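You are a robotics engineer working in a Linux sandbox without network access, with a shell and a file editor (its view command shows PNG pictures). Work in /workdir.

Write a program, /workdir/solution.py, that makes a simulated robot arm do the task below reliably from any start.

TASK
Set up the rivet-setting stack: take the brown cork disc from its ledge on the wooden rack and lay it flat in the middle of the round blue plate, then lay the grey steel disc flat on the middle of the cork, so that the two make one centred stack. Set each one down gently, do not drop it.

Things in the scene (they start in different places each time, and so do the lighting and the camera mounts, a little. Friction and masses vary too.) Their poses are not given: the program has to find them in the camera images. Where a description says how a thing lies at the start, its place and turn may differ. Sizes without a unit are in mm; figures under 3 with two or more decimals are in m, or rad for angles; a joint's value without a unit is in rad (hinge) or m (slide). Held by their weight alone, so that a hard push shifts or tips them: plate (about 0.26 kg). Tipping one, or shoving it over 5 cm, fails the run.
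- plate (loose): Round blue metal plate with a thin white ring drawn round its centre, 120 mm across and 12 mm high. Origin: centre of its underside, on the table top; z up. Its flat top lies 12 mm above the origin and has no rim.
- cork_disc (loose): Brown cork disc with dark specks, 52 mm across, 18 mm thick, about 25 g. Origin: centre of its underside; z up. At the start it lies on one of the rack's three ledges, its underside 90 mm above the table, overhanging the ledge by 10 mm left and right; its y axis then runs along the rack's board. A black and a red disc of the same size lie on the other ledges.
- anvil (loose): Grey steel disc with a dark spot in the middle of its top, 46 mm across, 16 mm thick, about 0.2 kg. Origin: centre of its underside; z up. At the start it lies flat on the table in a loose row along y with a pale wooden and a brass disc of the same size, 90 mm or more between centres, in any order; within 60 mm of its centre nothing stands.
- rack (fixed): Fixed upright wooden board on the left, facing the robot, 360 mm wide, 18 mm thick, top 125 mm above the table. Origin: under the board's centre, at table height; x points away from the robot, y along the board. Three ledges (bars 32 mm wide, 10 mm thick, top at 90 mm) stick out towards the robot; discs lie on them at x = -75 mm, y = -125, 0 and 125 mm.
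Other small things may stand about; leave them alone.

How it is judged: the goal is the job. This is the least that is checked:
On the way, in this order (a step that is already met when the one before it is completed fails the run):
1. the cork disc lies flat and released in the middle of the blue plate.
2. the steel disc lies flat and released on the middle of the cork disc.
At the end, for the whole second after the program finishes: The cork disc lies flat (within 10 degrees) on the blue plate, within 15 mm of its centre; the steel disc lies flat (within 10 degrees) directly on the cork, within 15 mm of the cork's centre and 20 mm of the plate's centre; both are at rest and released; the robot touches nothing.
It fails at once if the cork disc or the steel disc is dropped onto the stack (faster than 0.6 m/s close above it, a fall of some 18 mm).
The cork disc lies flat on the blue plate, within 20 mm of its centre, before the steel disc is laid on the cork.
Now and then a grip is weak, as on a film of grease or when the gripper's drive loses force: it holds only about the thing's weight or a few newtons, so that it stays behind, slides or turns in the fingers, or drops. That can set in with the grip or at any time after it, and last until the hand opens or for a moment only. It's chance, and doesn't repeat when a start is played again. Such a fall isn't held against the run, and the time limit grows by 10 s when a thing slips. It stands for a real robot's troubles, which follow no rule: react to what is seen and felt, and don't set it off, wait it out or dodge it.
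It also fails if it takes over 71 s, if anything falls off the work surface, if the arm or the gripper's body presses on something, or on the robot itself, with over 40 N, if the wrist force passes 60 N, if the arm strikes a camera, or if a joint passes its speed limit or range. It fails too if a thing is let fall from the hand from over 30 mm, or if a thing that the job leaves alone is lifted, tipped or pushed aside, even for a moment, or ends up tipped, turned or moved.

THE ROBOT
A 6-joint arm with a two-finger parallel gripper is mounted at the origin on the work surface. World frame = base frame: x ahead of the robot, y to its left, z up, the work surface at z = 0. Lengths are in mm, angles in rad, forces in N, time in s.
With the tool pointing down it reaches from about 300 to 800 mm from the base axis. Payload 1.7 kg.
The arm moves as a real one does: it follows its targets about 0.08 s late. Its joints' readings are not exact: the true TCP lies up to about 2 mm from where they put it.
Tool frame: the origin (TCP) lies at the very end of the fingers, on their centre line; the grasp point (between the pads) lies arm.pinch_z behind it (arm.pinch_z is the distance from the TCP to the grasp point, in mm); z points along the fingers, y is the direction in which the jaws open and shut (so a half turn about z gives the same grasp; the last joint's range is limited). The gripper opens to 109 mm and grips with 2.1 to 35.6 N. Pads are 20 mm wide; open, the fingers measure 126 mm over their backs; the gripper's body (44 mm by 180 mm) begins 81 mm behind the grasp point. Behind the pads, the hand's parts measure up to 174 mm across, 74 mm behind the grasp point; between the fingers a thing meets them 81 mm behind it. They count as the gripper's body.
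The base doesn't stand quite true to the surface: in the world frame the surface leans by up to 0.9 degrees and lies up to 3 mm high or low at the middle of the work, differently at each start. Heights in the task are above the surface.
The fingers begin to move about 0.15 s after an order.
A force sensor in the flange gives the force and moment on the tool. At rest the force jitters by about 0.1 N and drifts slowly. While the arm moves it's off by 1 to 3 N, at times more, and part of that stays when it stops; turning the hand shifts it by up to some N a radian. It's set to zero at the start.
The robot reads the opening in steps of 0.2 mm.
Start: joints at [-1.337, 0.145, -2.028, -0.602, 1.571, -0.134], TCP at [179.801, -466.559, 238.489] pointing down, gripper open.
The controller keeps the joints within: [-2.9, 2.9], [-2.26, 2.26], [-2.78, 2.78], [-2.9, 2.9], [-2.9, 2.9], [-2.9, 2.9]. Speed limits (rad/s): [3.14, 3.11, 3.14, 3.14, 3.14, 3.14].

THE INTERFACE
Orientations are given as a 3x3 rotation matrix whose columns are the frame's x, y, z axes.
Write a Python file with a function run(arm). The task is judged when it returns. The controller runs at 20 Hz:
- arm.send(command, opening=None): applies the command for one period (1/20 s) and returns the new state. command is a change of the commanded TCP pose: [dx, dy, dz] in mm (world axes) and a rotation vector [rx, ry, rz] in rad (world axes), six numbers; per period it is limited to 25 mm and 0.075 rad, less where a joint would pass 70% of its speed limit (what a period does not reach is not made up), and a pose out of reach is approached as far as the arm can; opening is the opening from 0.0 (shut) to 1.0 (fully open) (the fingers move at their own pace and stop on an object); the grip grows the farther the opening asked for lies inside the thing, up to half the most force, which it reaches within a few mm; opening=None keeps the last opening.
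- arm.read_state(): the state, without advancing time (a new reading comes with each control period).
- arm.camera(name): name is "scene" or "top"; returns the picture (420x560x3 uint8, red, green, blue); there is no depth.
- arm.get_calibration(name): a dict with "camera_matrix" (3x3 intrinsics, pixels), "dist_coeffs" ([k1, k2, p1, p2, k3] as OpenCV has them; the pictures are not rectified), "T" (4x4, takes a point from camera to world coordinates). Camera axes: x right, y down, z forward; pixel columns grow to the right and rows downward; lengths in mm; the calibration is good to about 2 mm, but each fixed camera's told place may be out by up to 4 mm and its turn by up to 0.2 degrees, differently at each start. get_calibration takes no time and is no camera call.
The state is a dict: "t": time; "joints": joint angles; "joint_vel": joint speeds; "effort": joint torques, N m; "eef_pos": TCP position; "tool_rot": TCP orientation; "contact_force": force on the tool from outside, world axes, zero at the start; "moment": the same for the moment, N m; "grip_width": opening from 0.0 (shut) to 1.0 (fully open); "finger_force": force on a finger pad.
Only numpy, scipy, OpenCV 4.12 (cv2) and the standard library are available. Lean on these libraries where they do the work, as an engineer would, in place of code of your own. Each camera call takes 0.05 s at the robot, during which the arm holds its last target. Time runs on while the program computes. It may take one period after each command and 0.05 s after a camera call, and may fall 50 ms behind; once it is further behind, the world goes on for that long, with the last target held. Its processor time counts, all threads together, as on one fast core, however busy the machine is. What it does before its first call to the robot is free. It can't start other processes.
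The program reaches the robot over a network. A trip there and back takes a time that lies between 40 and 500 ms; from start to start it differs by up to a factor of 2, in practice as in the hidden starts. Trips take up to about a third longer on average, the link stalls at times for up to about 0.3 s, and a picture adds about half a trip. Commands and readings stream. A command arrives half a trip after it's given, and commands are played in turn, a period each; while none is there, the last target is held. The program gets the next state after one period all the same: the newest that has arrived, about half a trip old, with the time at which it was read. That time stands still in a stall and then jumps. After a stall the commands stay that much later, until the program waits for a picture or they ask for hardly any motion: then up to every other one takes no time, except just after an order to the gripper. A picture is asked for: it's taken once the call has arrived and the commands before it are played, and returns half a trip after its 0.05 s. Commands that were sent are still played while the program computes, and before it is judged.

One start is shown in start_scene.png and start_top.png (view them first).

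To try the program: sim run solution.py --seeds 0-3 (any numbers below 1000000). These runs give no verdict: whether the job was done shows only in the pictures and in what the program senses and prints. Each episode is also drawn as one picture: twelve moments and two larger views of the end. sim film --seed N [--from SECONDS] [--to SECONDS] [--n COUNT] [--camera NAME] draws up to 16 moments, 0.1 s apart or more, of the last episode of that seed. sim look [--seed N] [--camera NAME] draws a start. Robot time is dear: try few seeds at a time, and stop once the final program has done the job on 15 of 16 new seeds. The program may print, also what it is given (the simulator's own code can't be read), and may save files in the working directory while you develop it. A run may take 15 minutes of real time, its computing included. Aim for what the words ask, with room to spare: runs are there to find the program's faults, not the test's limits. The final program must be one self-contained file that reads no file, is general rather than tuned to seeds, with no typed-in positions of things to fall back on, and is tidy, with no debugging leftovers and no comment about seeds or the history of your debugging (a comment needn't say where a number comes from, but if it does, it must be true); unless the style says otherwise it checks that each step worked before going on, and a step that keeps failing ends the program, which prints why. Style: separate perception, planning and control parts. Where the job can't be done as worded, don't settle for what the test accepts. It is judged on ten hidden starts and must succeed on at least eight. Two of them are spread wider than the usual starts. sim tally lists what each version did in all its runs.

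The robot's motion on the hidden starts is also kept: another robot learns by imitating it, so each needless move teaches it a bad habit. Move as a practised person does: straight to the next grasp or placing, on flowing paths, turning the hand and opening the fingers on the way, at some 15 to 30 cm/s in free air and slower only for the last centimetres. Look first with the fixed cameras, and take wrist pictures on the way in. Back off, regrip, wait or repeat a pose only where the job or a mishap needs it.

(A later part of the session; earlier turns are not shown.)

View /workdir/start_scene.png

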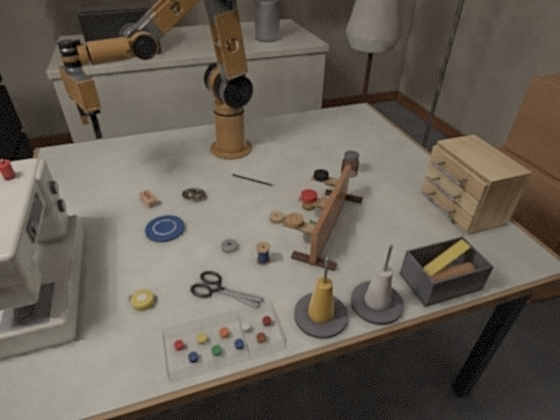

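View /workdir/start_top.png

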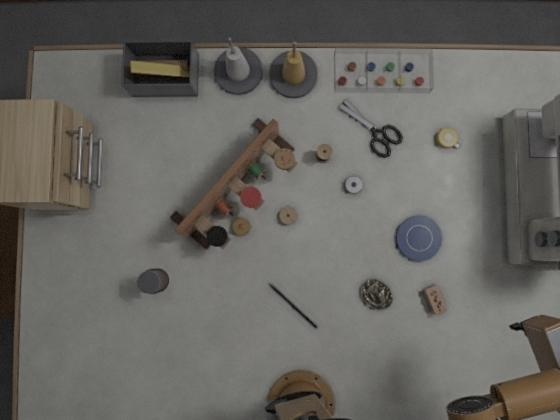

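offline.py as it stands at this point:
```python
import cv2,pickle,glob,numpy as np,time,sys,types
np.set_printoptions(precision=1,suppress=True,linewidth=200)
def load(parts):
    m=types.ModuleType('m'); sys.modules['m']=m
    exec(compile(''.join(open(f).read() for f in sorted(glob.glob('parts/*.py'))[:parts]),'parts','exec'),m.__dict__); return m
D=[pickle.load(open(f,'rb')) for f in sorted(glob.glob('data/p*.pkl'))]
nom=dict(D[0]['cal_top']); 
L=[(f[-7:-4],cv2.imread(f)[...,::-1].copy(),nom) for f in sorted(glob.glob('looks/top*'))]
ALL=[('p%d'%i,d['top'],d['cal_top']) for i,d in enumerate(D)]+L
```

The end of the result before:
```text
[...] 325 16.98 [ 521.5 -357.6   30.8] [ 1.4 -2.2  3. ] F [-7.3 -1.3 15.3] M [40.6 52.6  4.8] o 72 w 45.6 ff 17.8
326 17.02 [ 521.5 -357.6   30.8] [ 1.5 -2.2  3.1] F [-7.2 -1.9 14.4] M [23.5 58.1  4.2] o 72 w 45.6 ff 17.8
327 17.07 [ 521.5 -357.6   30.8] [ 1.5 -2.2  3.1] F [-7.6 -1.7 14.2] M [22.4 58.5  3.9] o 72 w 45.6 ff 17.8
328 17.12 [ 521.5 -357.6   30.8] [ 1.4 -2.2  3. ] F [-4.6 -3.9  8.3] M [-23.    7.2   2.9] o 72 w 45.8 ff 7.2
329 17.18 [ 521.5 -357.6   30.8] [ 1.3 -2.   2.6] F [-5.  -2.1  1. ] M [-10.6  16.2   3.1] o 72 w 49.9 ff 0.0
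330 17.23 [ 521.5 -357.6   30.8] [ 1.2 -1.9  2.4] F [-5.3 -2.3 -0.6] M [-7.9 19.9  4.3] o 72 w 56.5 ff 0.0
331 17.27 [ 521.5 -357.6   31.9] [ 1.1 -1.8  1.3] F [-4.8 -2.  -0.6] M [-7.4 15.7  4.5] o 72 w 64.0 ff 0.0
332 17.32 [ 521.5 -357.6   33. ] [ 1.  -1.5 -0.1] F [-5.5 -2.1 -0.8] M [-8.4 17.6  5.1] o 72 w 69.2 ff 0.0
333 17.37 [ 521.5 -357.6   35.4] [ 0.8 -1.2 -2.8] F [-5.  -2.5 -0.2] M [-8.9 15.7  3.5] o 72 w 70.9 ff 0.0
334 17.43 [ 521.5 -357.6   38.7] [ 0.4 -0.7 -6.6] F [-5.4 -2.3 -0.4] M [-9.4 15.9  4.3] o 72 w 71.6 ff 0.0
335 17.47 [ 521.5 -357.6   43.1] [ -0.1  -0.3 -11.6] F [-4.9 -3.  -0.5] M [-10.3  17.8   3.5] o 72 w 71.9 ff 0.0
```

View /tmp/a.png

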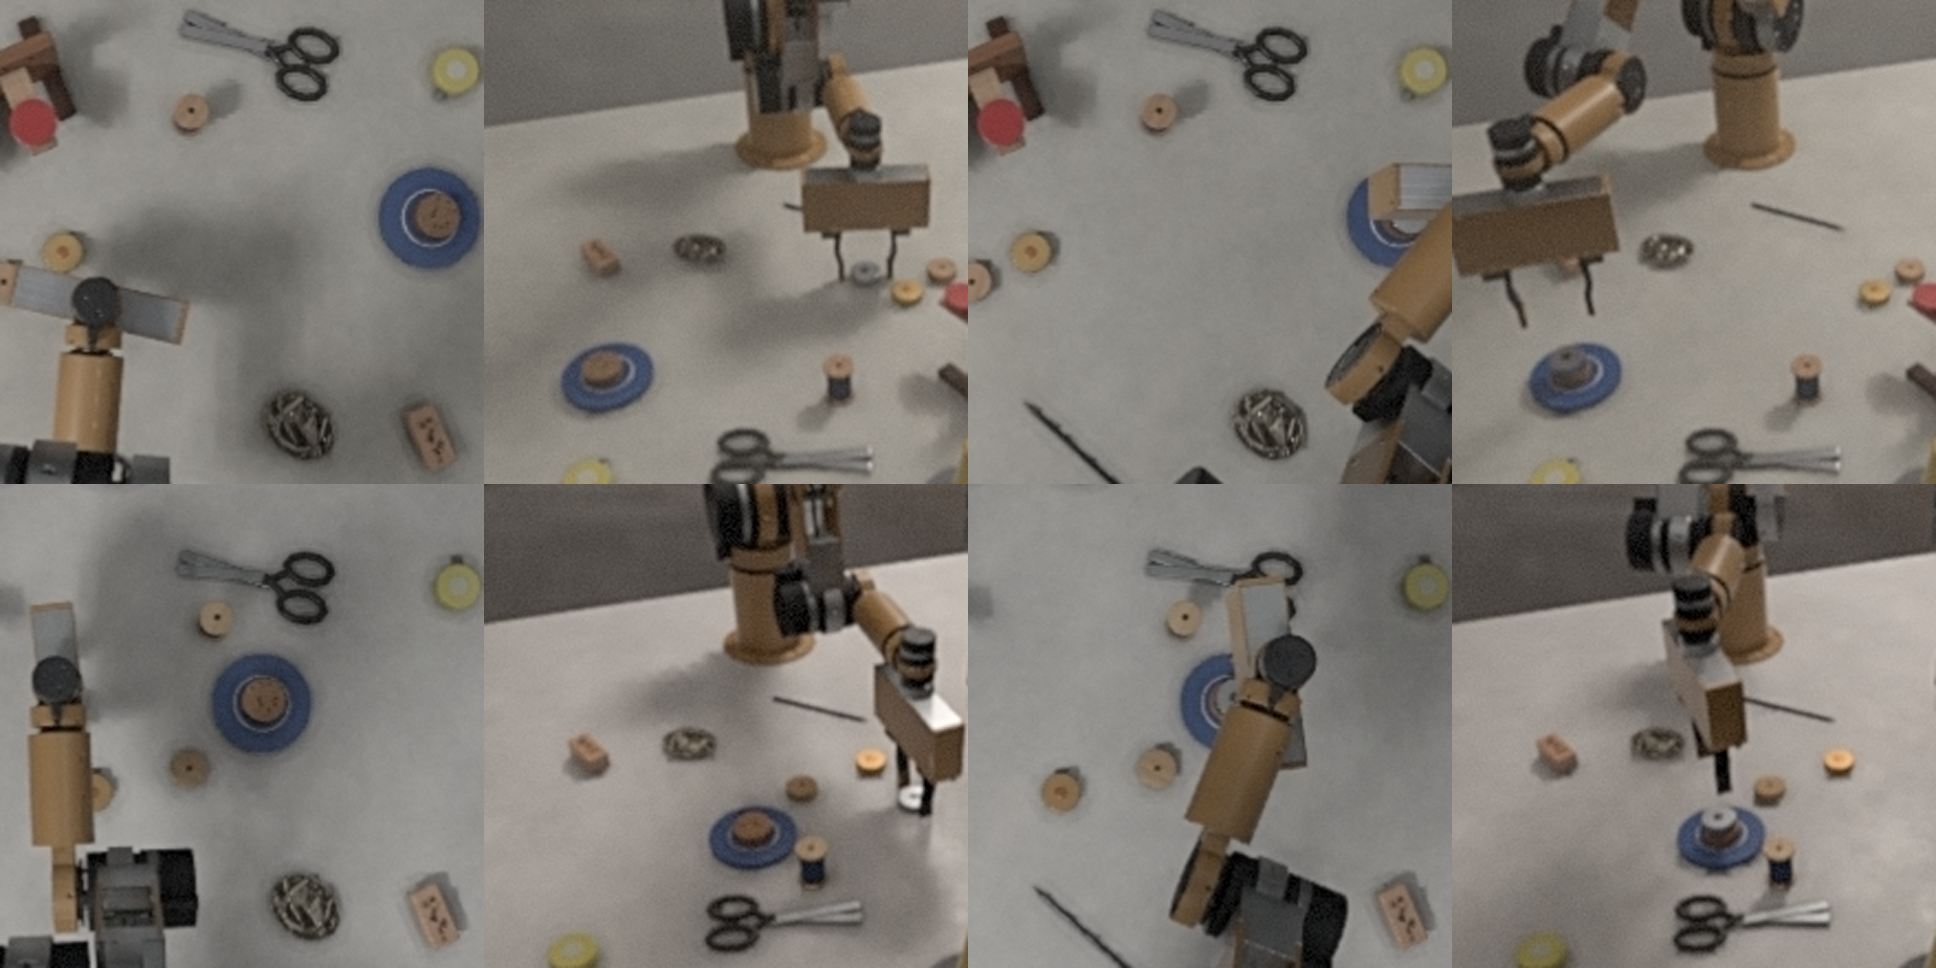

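```bash
cd /workdir; cat > fk.py <<'E'
import pickle,glob,numpy as np
from scipy.spatial.transform import Rotation as R
np.set_printoptions(precision=3,suppress=True,linewidth=200)
S=[s for f in glob.glob('logs/*.pkl') for _,_,s in pickle.load(open(f,'rb'))['log']]
q=np.array([s['joints'] for s in S]);P=np.array([s['eef_pos'] for s in S]);M=np.array([s['tool_rot'] for s in S])
print(q.min(0),q.max(0))
az=np.arctan2(M[:,1,0],M[:,0,0])
print('q2-q3+q4',(q[:,1]-q[:,2]+q[:,3])[::60],'yaw',(az-q[:,0]+q[:,5])[::100],(az-q[:,0]-q[:,5])[::100])
r=P[:,0]*np.cos(q[:,0])+P[:,1]*np.sin(q[:,0]);l=-P[:,0]*np.sin(q[:,0])+P[:,1]*np.cos(q[:,0])
print('lateral',l.mean(),l.std())
a=q[:,1];b=q[:,1]-q[:,2]
A=np.c_[np.sin(a),np.cos(a),np.sin(b),np.cos(b),np.ones(len(a))]
for y in(r,P[:,2]):
    c=np.linalg.lstsq(A,y,rcond=None)[0];print(c,(A@c-y).std())
print(q[250],P[250])
for f in glob.glob('logs/*.pkl'): print(pickle.load(open(f,'rb'))['s0']['eef_pos'])
for f in glob.glob('data/*.pkl'): print(pickle.load(open(f,'rb'))['s']['eef_pos'])
E
python3 fk.py; sim film --seed 1 --from 10.8 --to 11.0 --n 1 --camera scene
```

```text
[-1.337 -0.217 -2.536 -1.748  1.571 -2.07 ] [ 0.467  0.915 -1.719 -0.602  1.571  0.483]
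q2-q3+q4 [1.572 1.57  1.575 1.572 1.564 1.571 1.559 1.575 1.561 1.569 1.57 ] yaw [ 0.  0.  0.  0. -0.  0.  0.] [ 0.268  2.499  3.307  0.111 -0.604  1.356  1.379]
lateral 66.82040467393668 0.010732492430369856
[359.93   -0.923 292.641  -2.817 201.999] 1.0789540391778836
[ -0.806 360.016   1.623 288.292  44.612] 0.9817240593104137
[-0.408  0.715 -2.063 -1.206  1.571 -2.069] [ 525.248 -153.971   46.404]
[ 179.692 -466.121  237.674]
[ 179.696 -466.119  237.677]
[ 179.699 -466.117  237.675]
[ 179.696 -466.102  237.655]
[ 179.696 -466.119  237.677]
[ 179.692 -466.121  237.674]
[ 179.688 -466.11   237.663]
[ 179.691 -466.11   237.661]
[ 179.703 -466.116  237.672]
[ 179.698 -466.117  237.675]
picture: /workdir/pics/part_0_1.png
```

```bash
cd /workdir; cat > t5.py <<'E'
from offline import *
m=load(3)
T=[]
for f in ('14668237174','14665601721'):
  d=pickle.load(open('logs/%s.pkl'%f,'rb'))
  for n,i,im in d['pics'][2:]:
    v=m.View(im,d['cal'][n]); s=d['log'][i-1][2]; q=s['joints']; p=s['eef_pos']
    if n=='scene':
      u=cv2.undistort(im,v.intrinsics,d['cal'][n]['dist_coeffs'])[40:260,110:330,::-1];k=4
      u=cv2.convertScaleAbs(cv2.resize(u,None,fx=k,fy=k,interpolation=cv2.INTER_CUBIC),alpha=1.4)
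      pr=lambda P:tuple((((lambda q:q[:2]/q[2])(v.matrix@np.r_[P,1])-[110,40]+.5)*k).astype(int))
      f_=m.direction(q[0]);l=m.direction(q[0]+np.pi/2)
      w=p+[0,0,235];j=w-202*f_
      for c,r in((w,30),(j,50),(j-l*100,50),(np.array([0,0,280.]),60)):
        cv2.circle(u,pr(c),int(r*391*k/np.linalg.norm(c-v.eye)),(0,255,0)); cv2.circle(u,pr(c),3,(0,255,0),-1)
      for P in m.hand_points(s['grip_width']*109)@s['tool_rot'].T+p: cv2.circle(u,pr(P),1,(255,255,0),-1)
      T.append(u)
  v0={n:m.View(im,d['cal'][n]) for n,i,im in d['pics'][:2]}; pl=m.find_plate(v0['top'])
  for k,(n,i,im) in enumerate(d['pics'][2:]):
    v=m.View(im,d['cal'][n]); p0=m.fit_outline(v0[n],m.PLATE,pl,1,-.06,20.);p=m.fit_outline(v,m.PLATE,p0[0],1,-.06)
    c=m.fit_outline(v,m.CORK,p0[0]+[0,0,12],1,.1,20.); st=m.fit_steel(v,p0[0]+[0,0,30],10.)
    print(n,'plate',p0[0]-pl,'%.2f'%p0[1],p[0]-p0[0],'%.2f'%p[1],'cork',c[0]-p0[0],'%.2f'%c[1],'steel',st[0]-p0[0],'%.2f'%st[1])
cv2.imwrite('/tmp/a.png',np.vstack([np.hstack(T[:2]),np.hstack(T[2:])]))
E
python3 t5.py
```

View /tmp/a.png

```text
top plate [0.  0.2 0. ] 0.75 [-0.4  1.5  0. ] 0.76 cork [ 3.  -1.8 12. ] 0.56 steel [ 1.2  8.9 30. ] 0.00
scene plate [-12.   -0.6   0. ] 0.60 [-1.8  0.6  0. ] 0.57 cork [ 1.  -2.6 12. ] 0.40 steel [-12.3   6.7  30. ] 0.06
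top plate [0.  0.2 0. ] 0.75 [0.3 1.2 0. ] 0.27 cork [-2.4 13.6 12. ] 0.23 steel [ 1.2 -9.1 30. ] 0.23
scene plate [-12.   -0.6   0. ] 0.60 [-1.5  0.4  0. ] 0.52 cork [ 1.2 -2.  12. ] 0.25 steel [ 1.  -4.6 30. ] 0.57
top plate [-0.2  0.   0. ] 0.76 [-0.6  1.1  0. ] 0.69 cork [ 3.8 -2.  12. ] 0.60 steel [-1.8  7.2 30. ] 0.00
scene plate [ 7.6 -7.2  0. ] 0.61 [-3.2  1.5  0. ] 0.51 cork [ 0.8  0.4 12. ] 0.48 steel [-11.2  -8.5  30. ] 0.05
top plate [-0.2  0.   0. ] 0.76 [-0.6 -0.7  0. ] 0.37 cork [ 5.6  3.4 12. ] 0.21 steel [ -5.8 -12.5  30. ] 0.06
scene plate [ 7.6 -7.2  0. ] 0.61 [-2.3  0.9  0. ] 0.51 cork [ 0.2 -0.6 12. ] 0.34 steel [ 2.8 -1.5 30. ] 0.70
```

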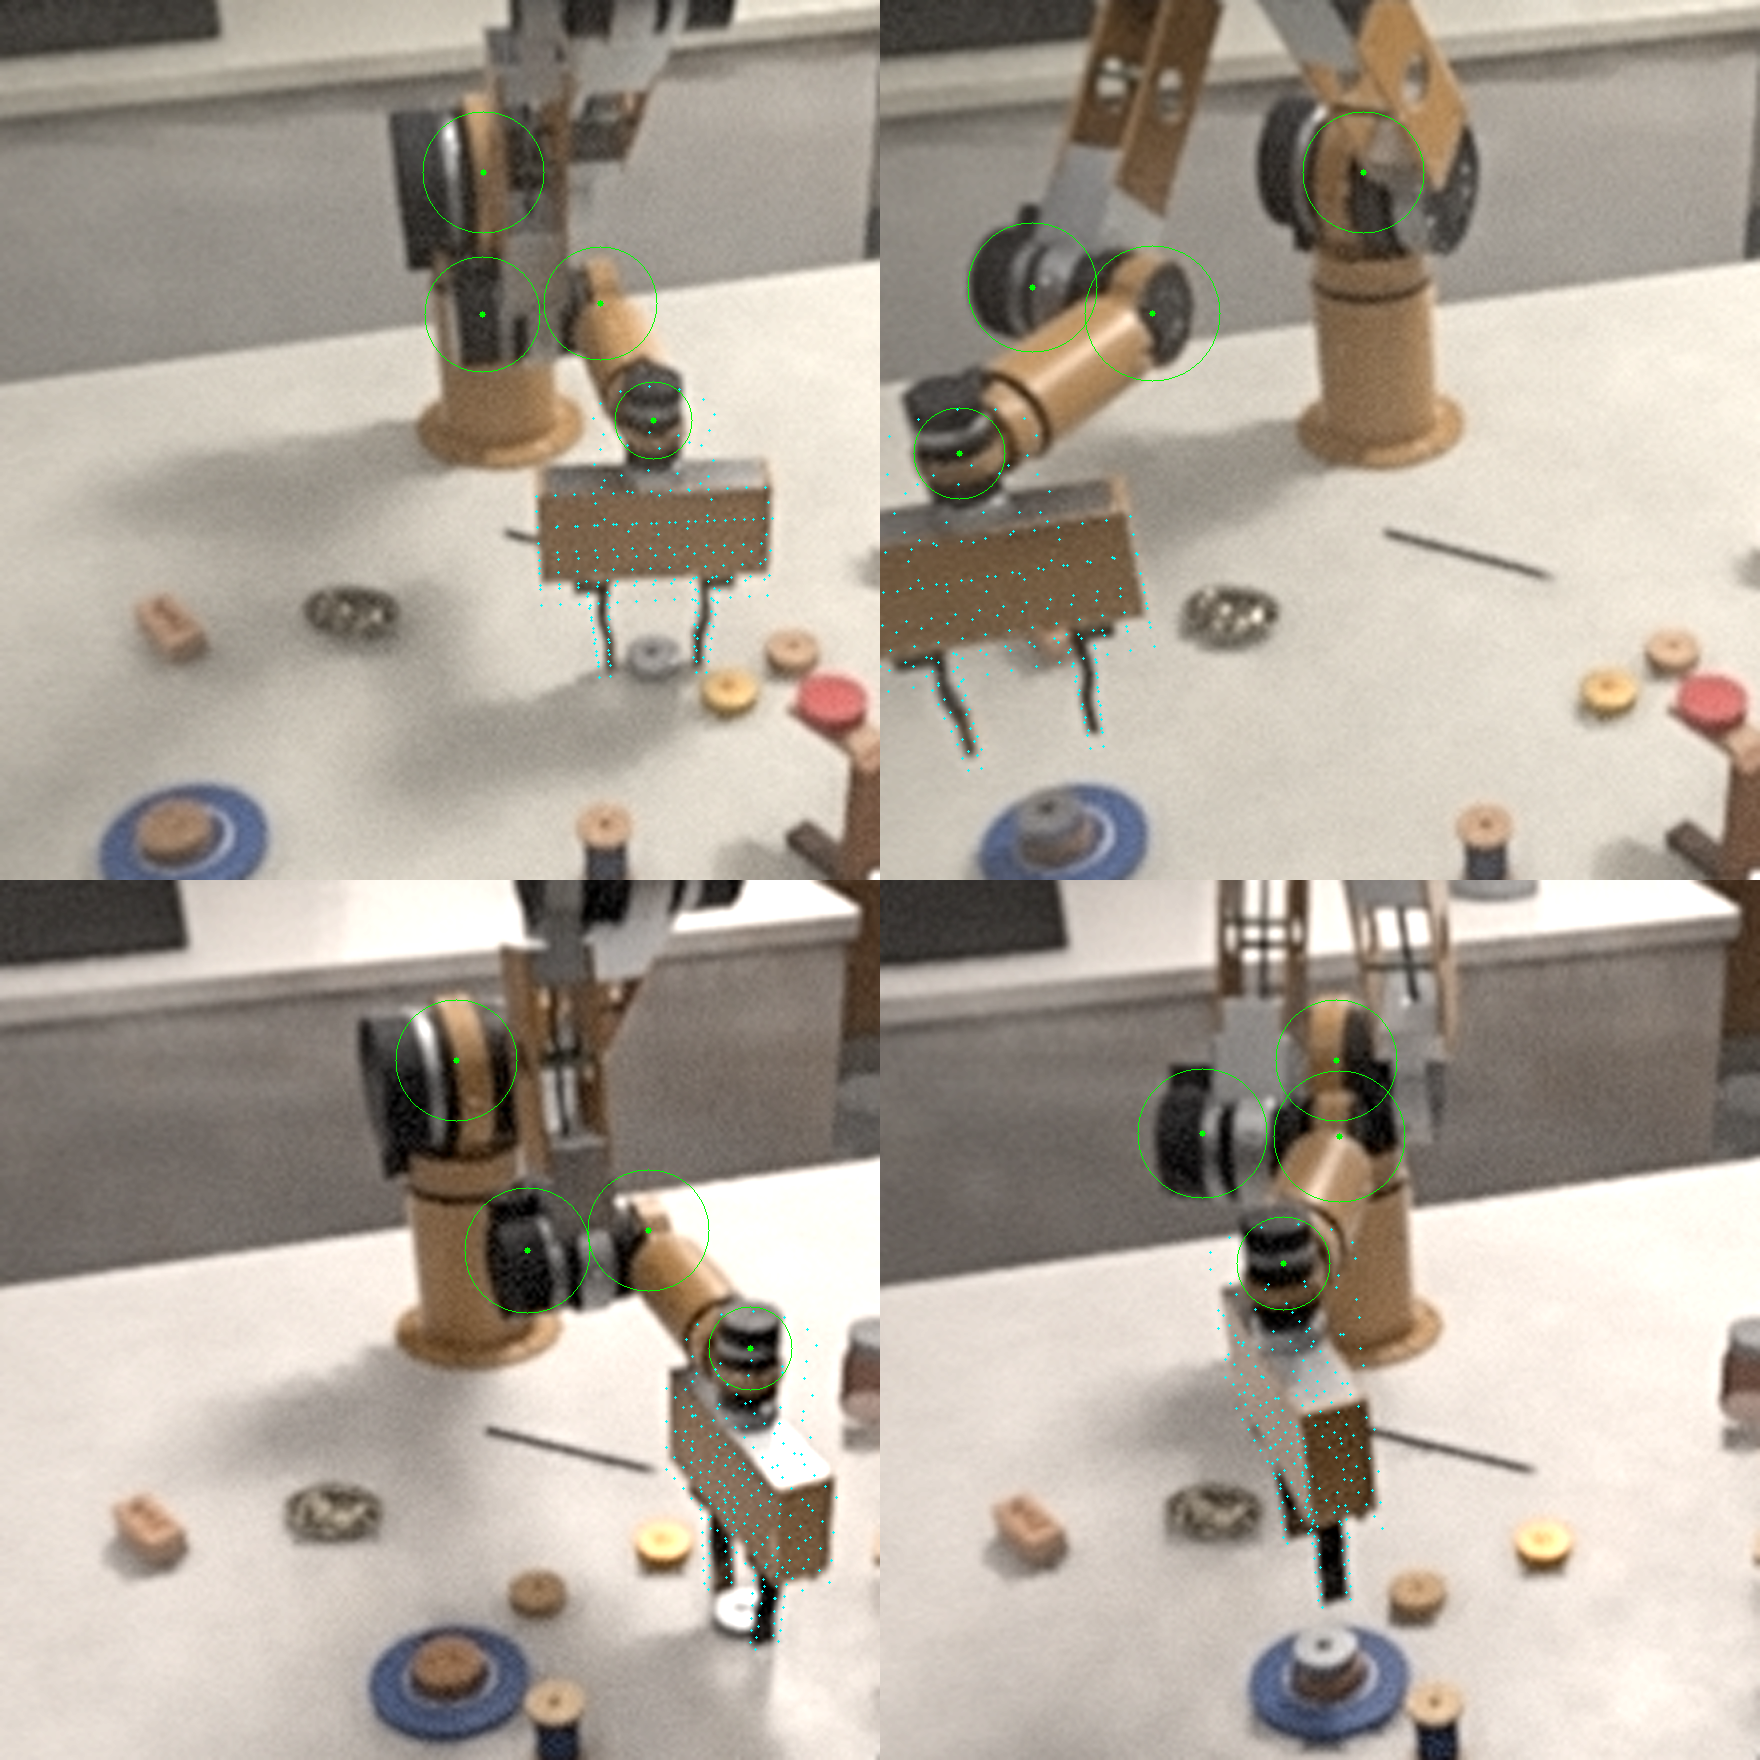

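```bash
cd /workdir; cat > t6.py <<'E'
from offline import *
np.set_printoptions(precision=2)
for f in ('14668237174','14665601721'):
  d=pickle.load(open('logs/%s.pkl'%f,'rb'))
  g=lambda im:cv2.cvtColor(im,cv2.COLOR_RGB2GRAY).astype(np.float32)
  for k,(n,i,im) in enumerate(d['pics'][2:]):
    a=g(d['pics'][k%2][2]);b=g(im)
    out=[]
    for sl in ([np.s_[45:110,110:300],np.s_[45:110,310:440],np.s_[100:220,10:110]] if n=='top' else [np.s_[270:380,150:300],np.s_[240:340,300:500],np.s_[110:230,420:540]]):
        W=np.eye(2,3,dtype=np.float32); cv2.findTransformECC(a[sl].copy(),b[sl].copy(),W,cv2.MOTION_TRANSLATION); out.append(W[:,2].copy())
    print(n,*out,a.mean(),b.mean())
E
python3 t6.py
```

```text
top [-0.01 -0.01] [-0.    0.01] [-0.   -0.02] 111.541046 116.84309
scene [0. 0.] [-0.01  0.  ] [ 0.   -0.01] 96.93639 99.15591
top [-0.02 -0.01] [ 0.   -0.01] [-0.01 -0.02] 111.541046 113.217094
scene [-0.02 -0.01] [-0.02  0.01] [ 0.01 -0.  ] 96.93639 98.63395
top [-0.03  0.  ] [ 0.01 -0.06] [-0.01 -0.  ] 109.90028 118.53471
scene [0.05 0.04] [ 0.07 -0.06] [-0.   -0.02] 93.8741 97.18399
top [-0. -0.] [ 0.12 -0.34] [-0.01  0.03] 109.90028 114.36927
scene [0.09 0.06] [ 0.02 -0.02] [ 0.   -0.01] 93.8741 94.965065
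```

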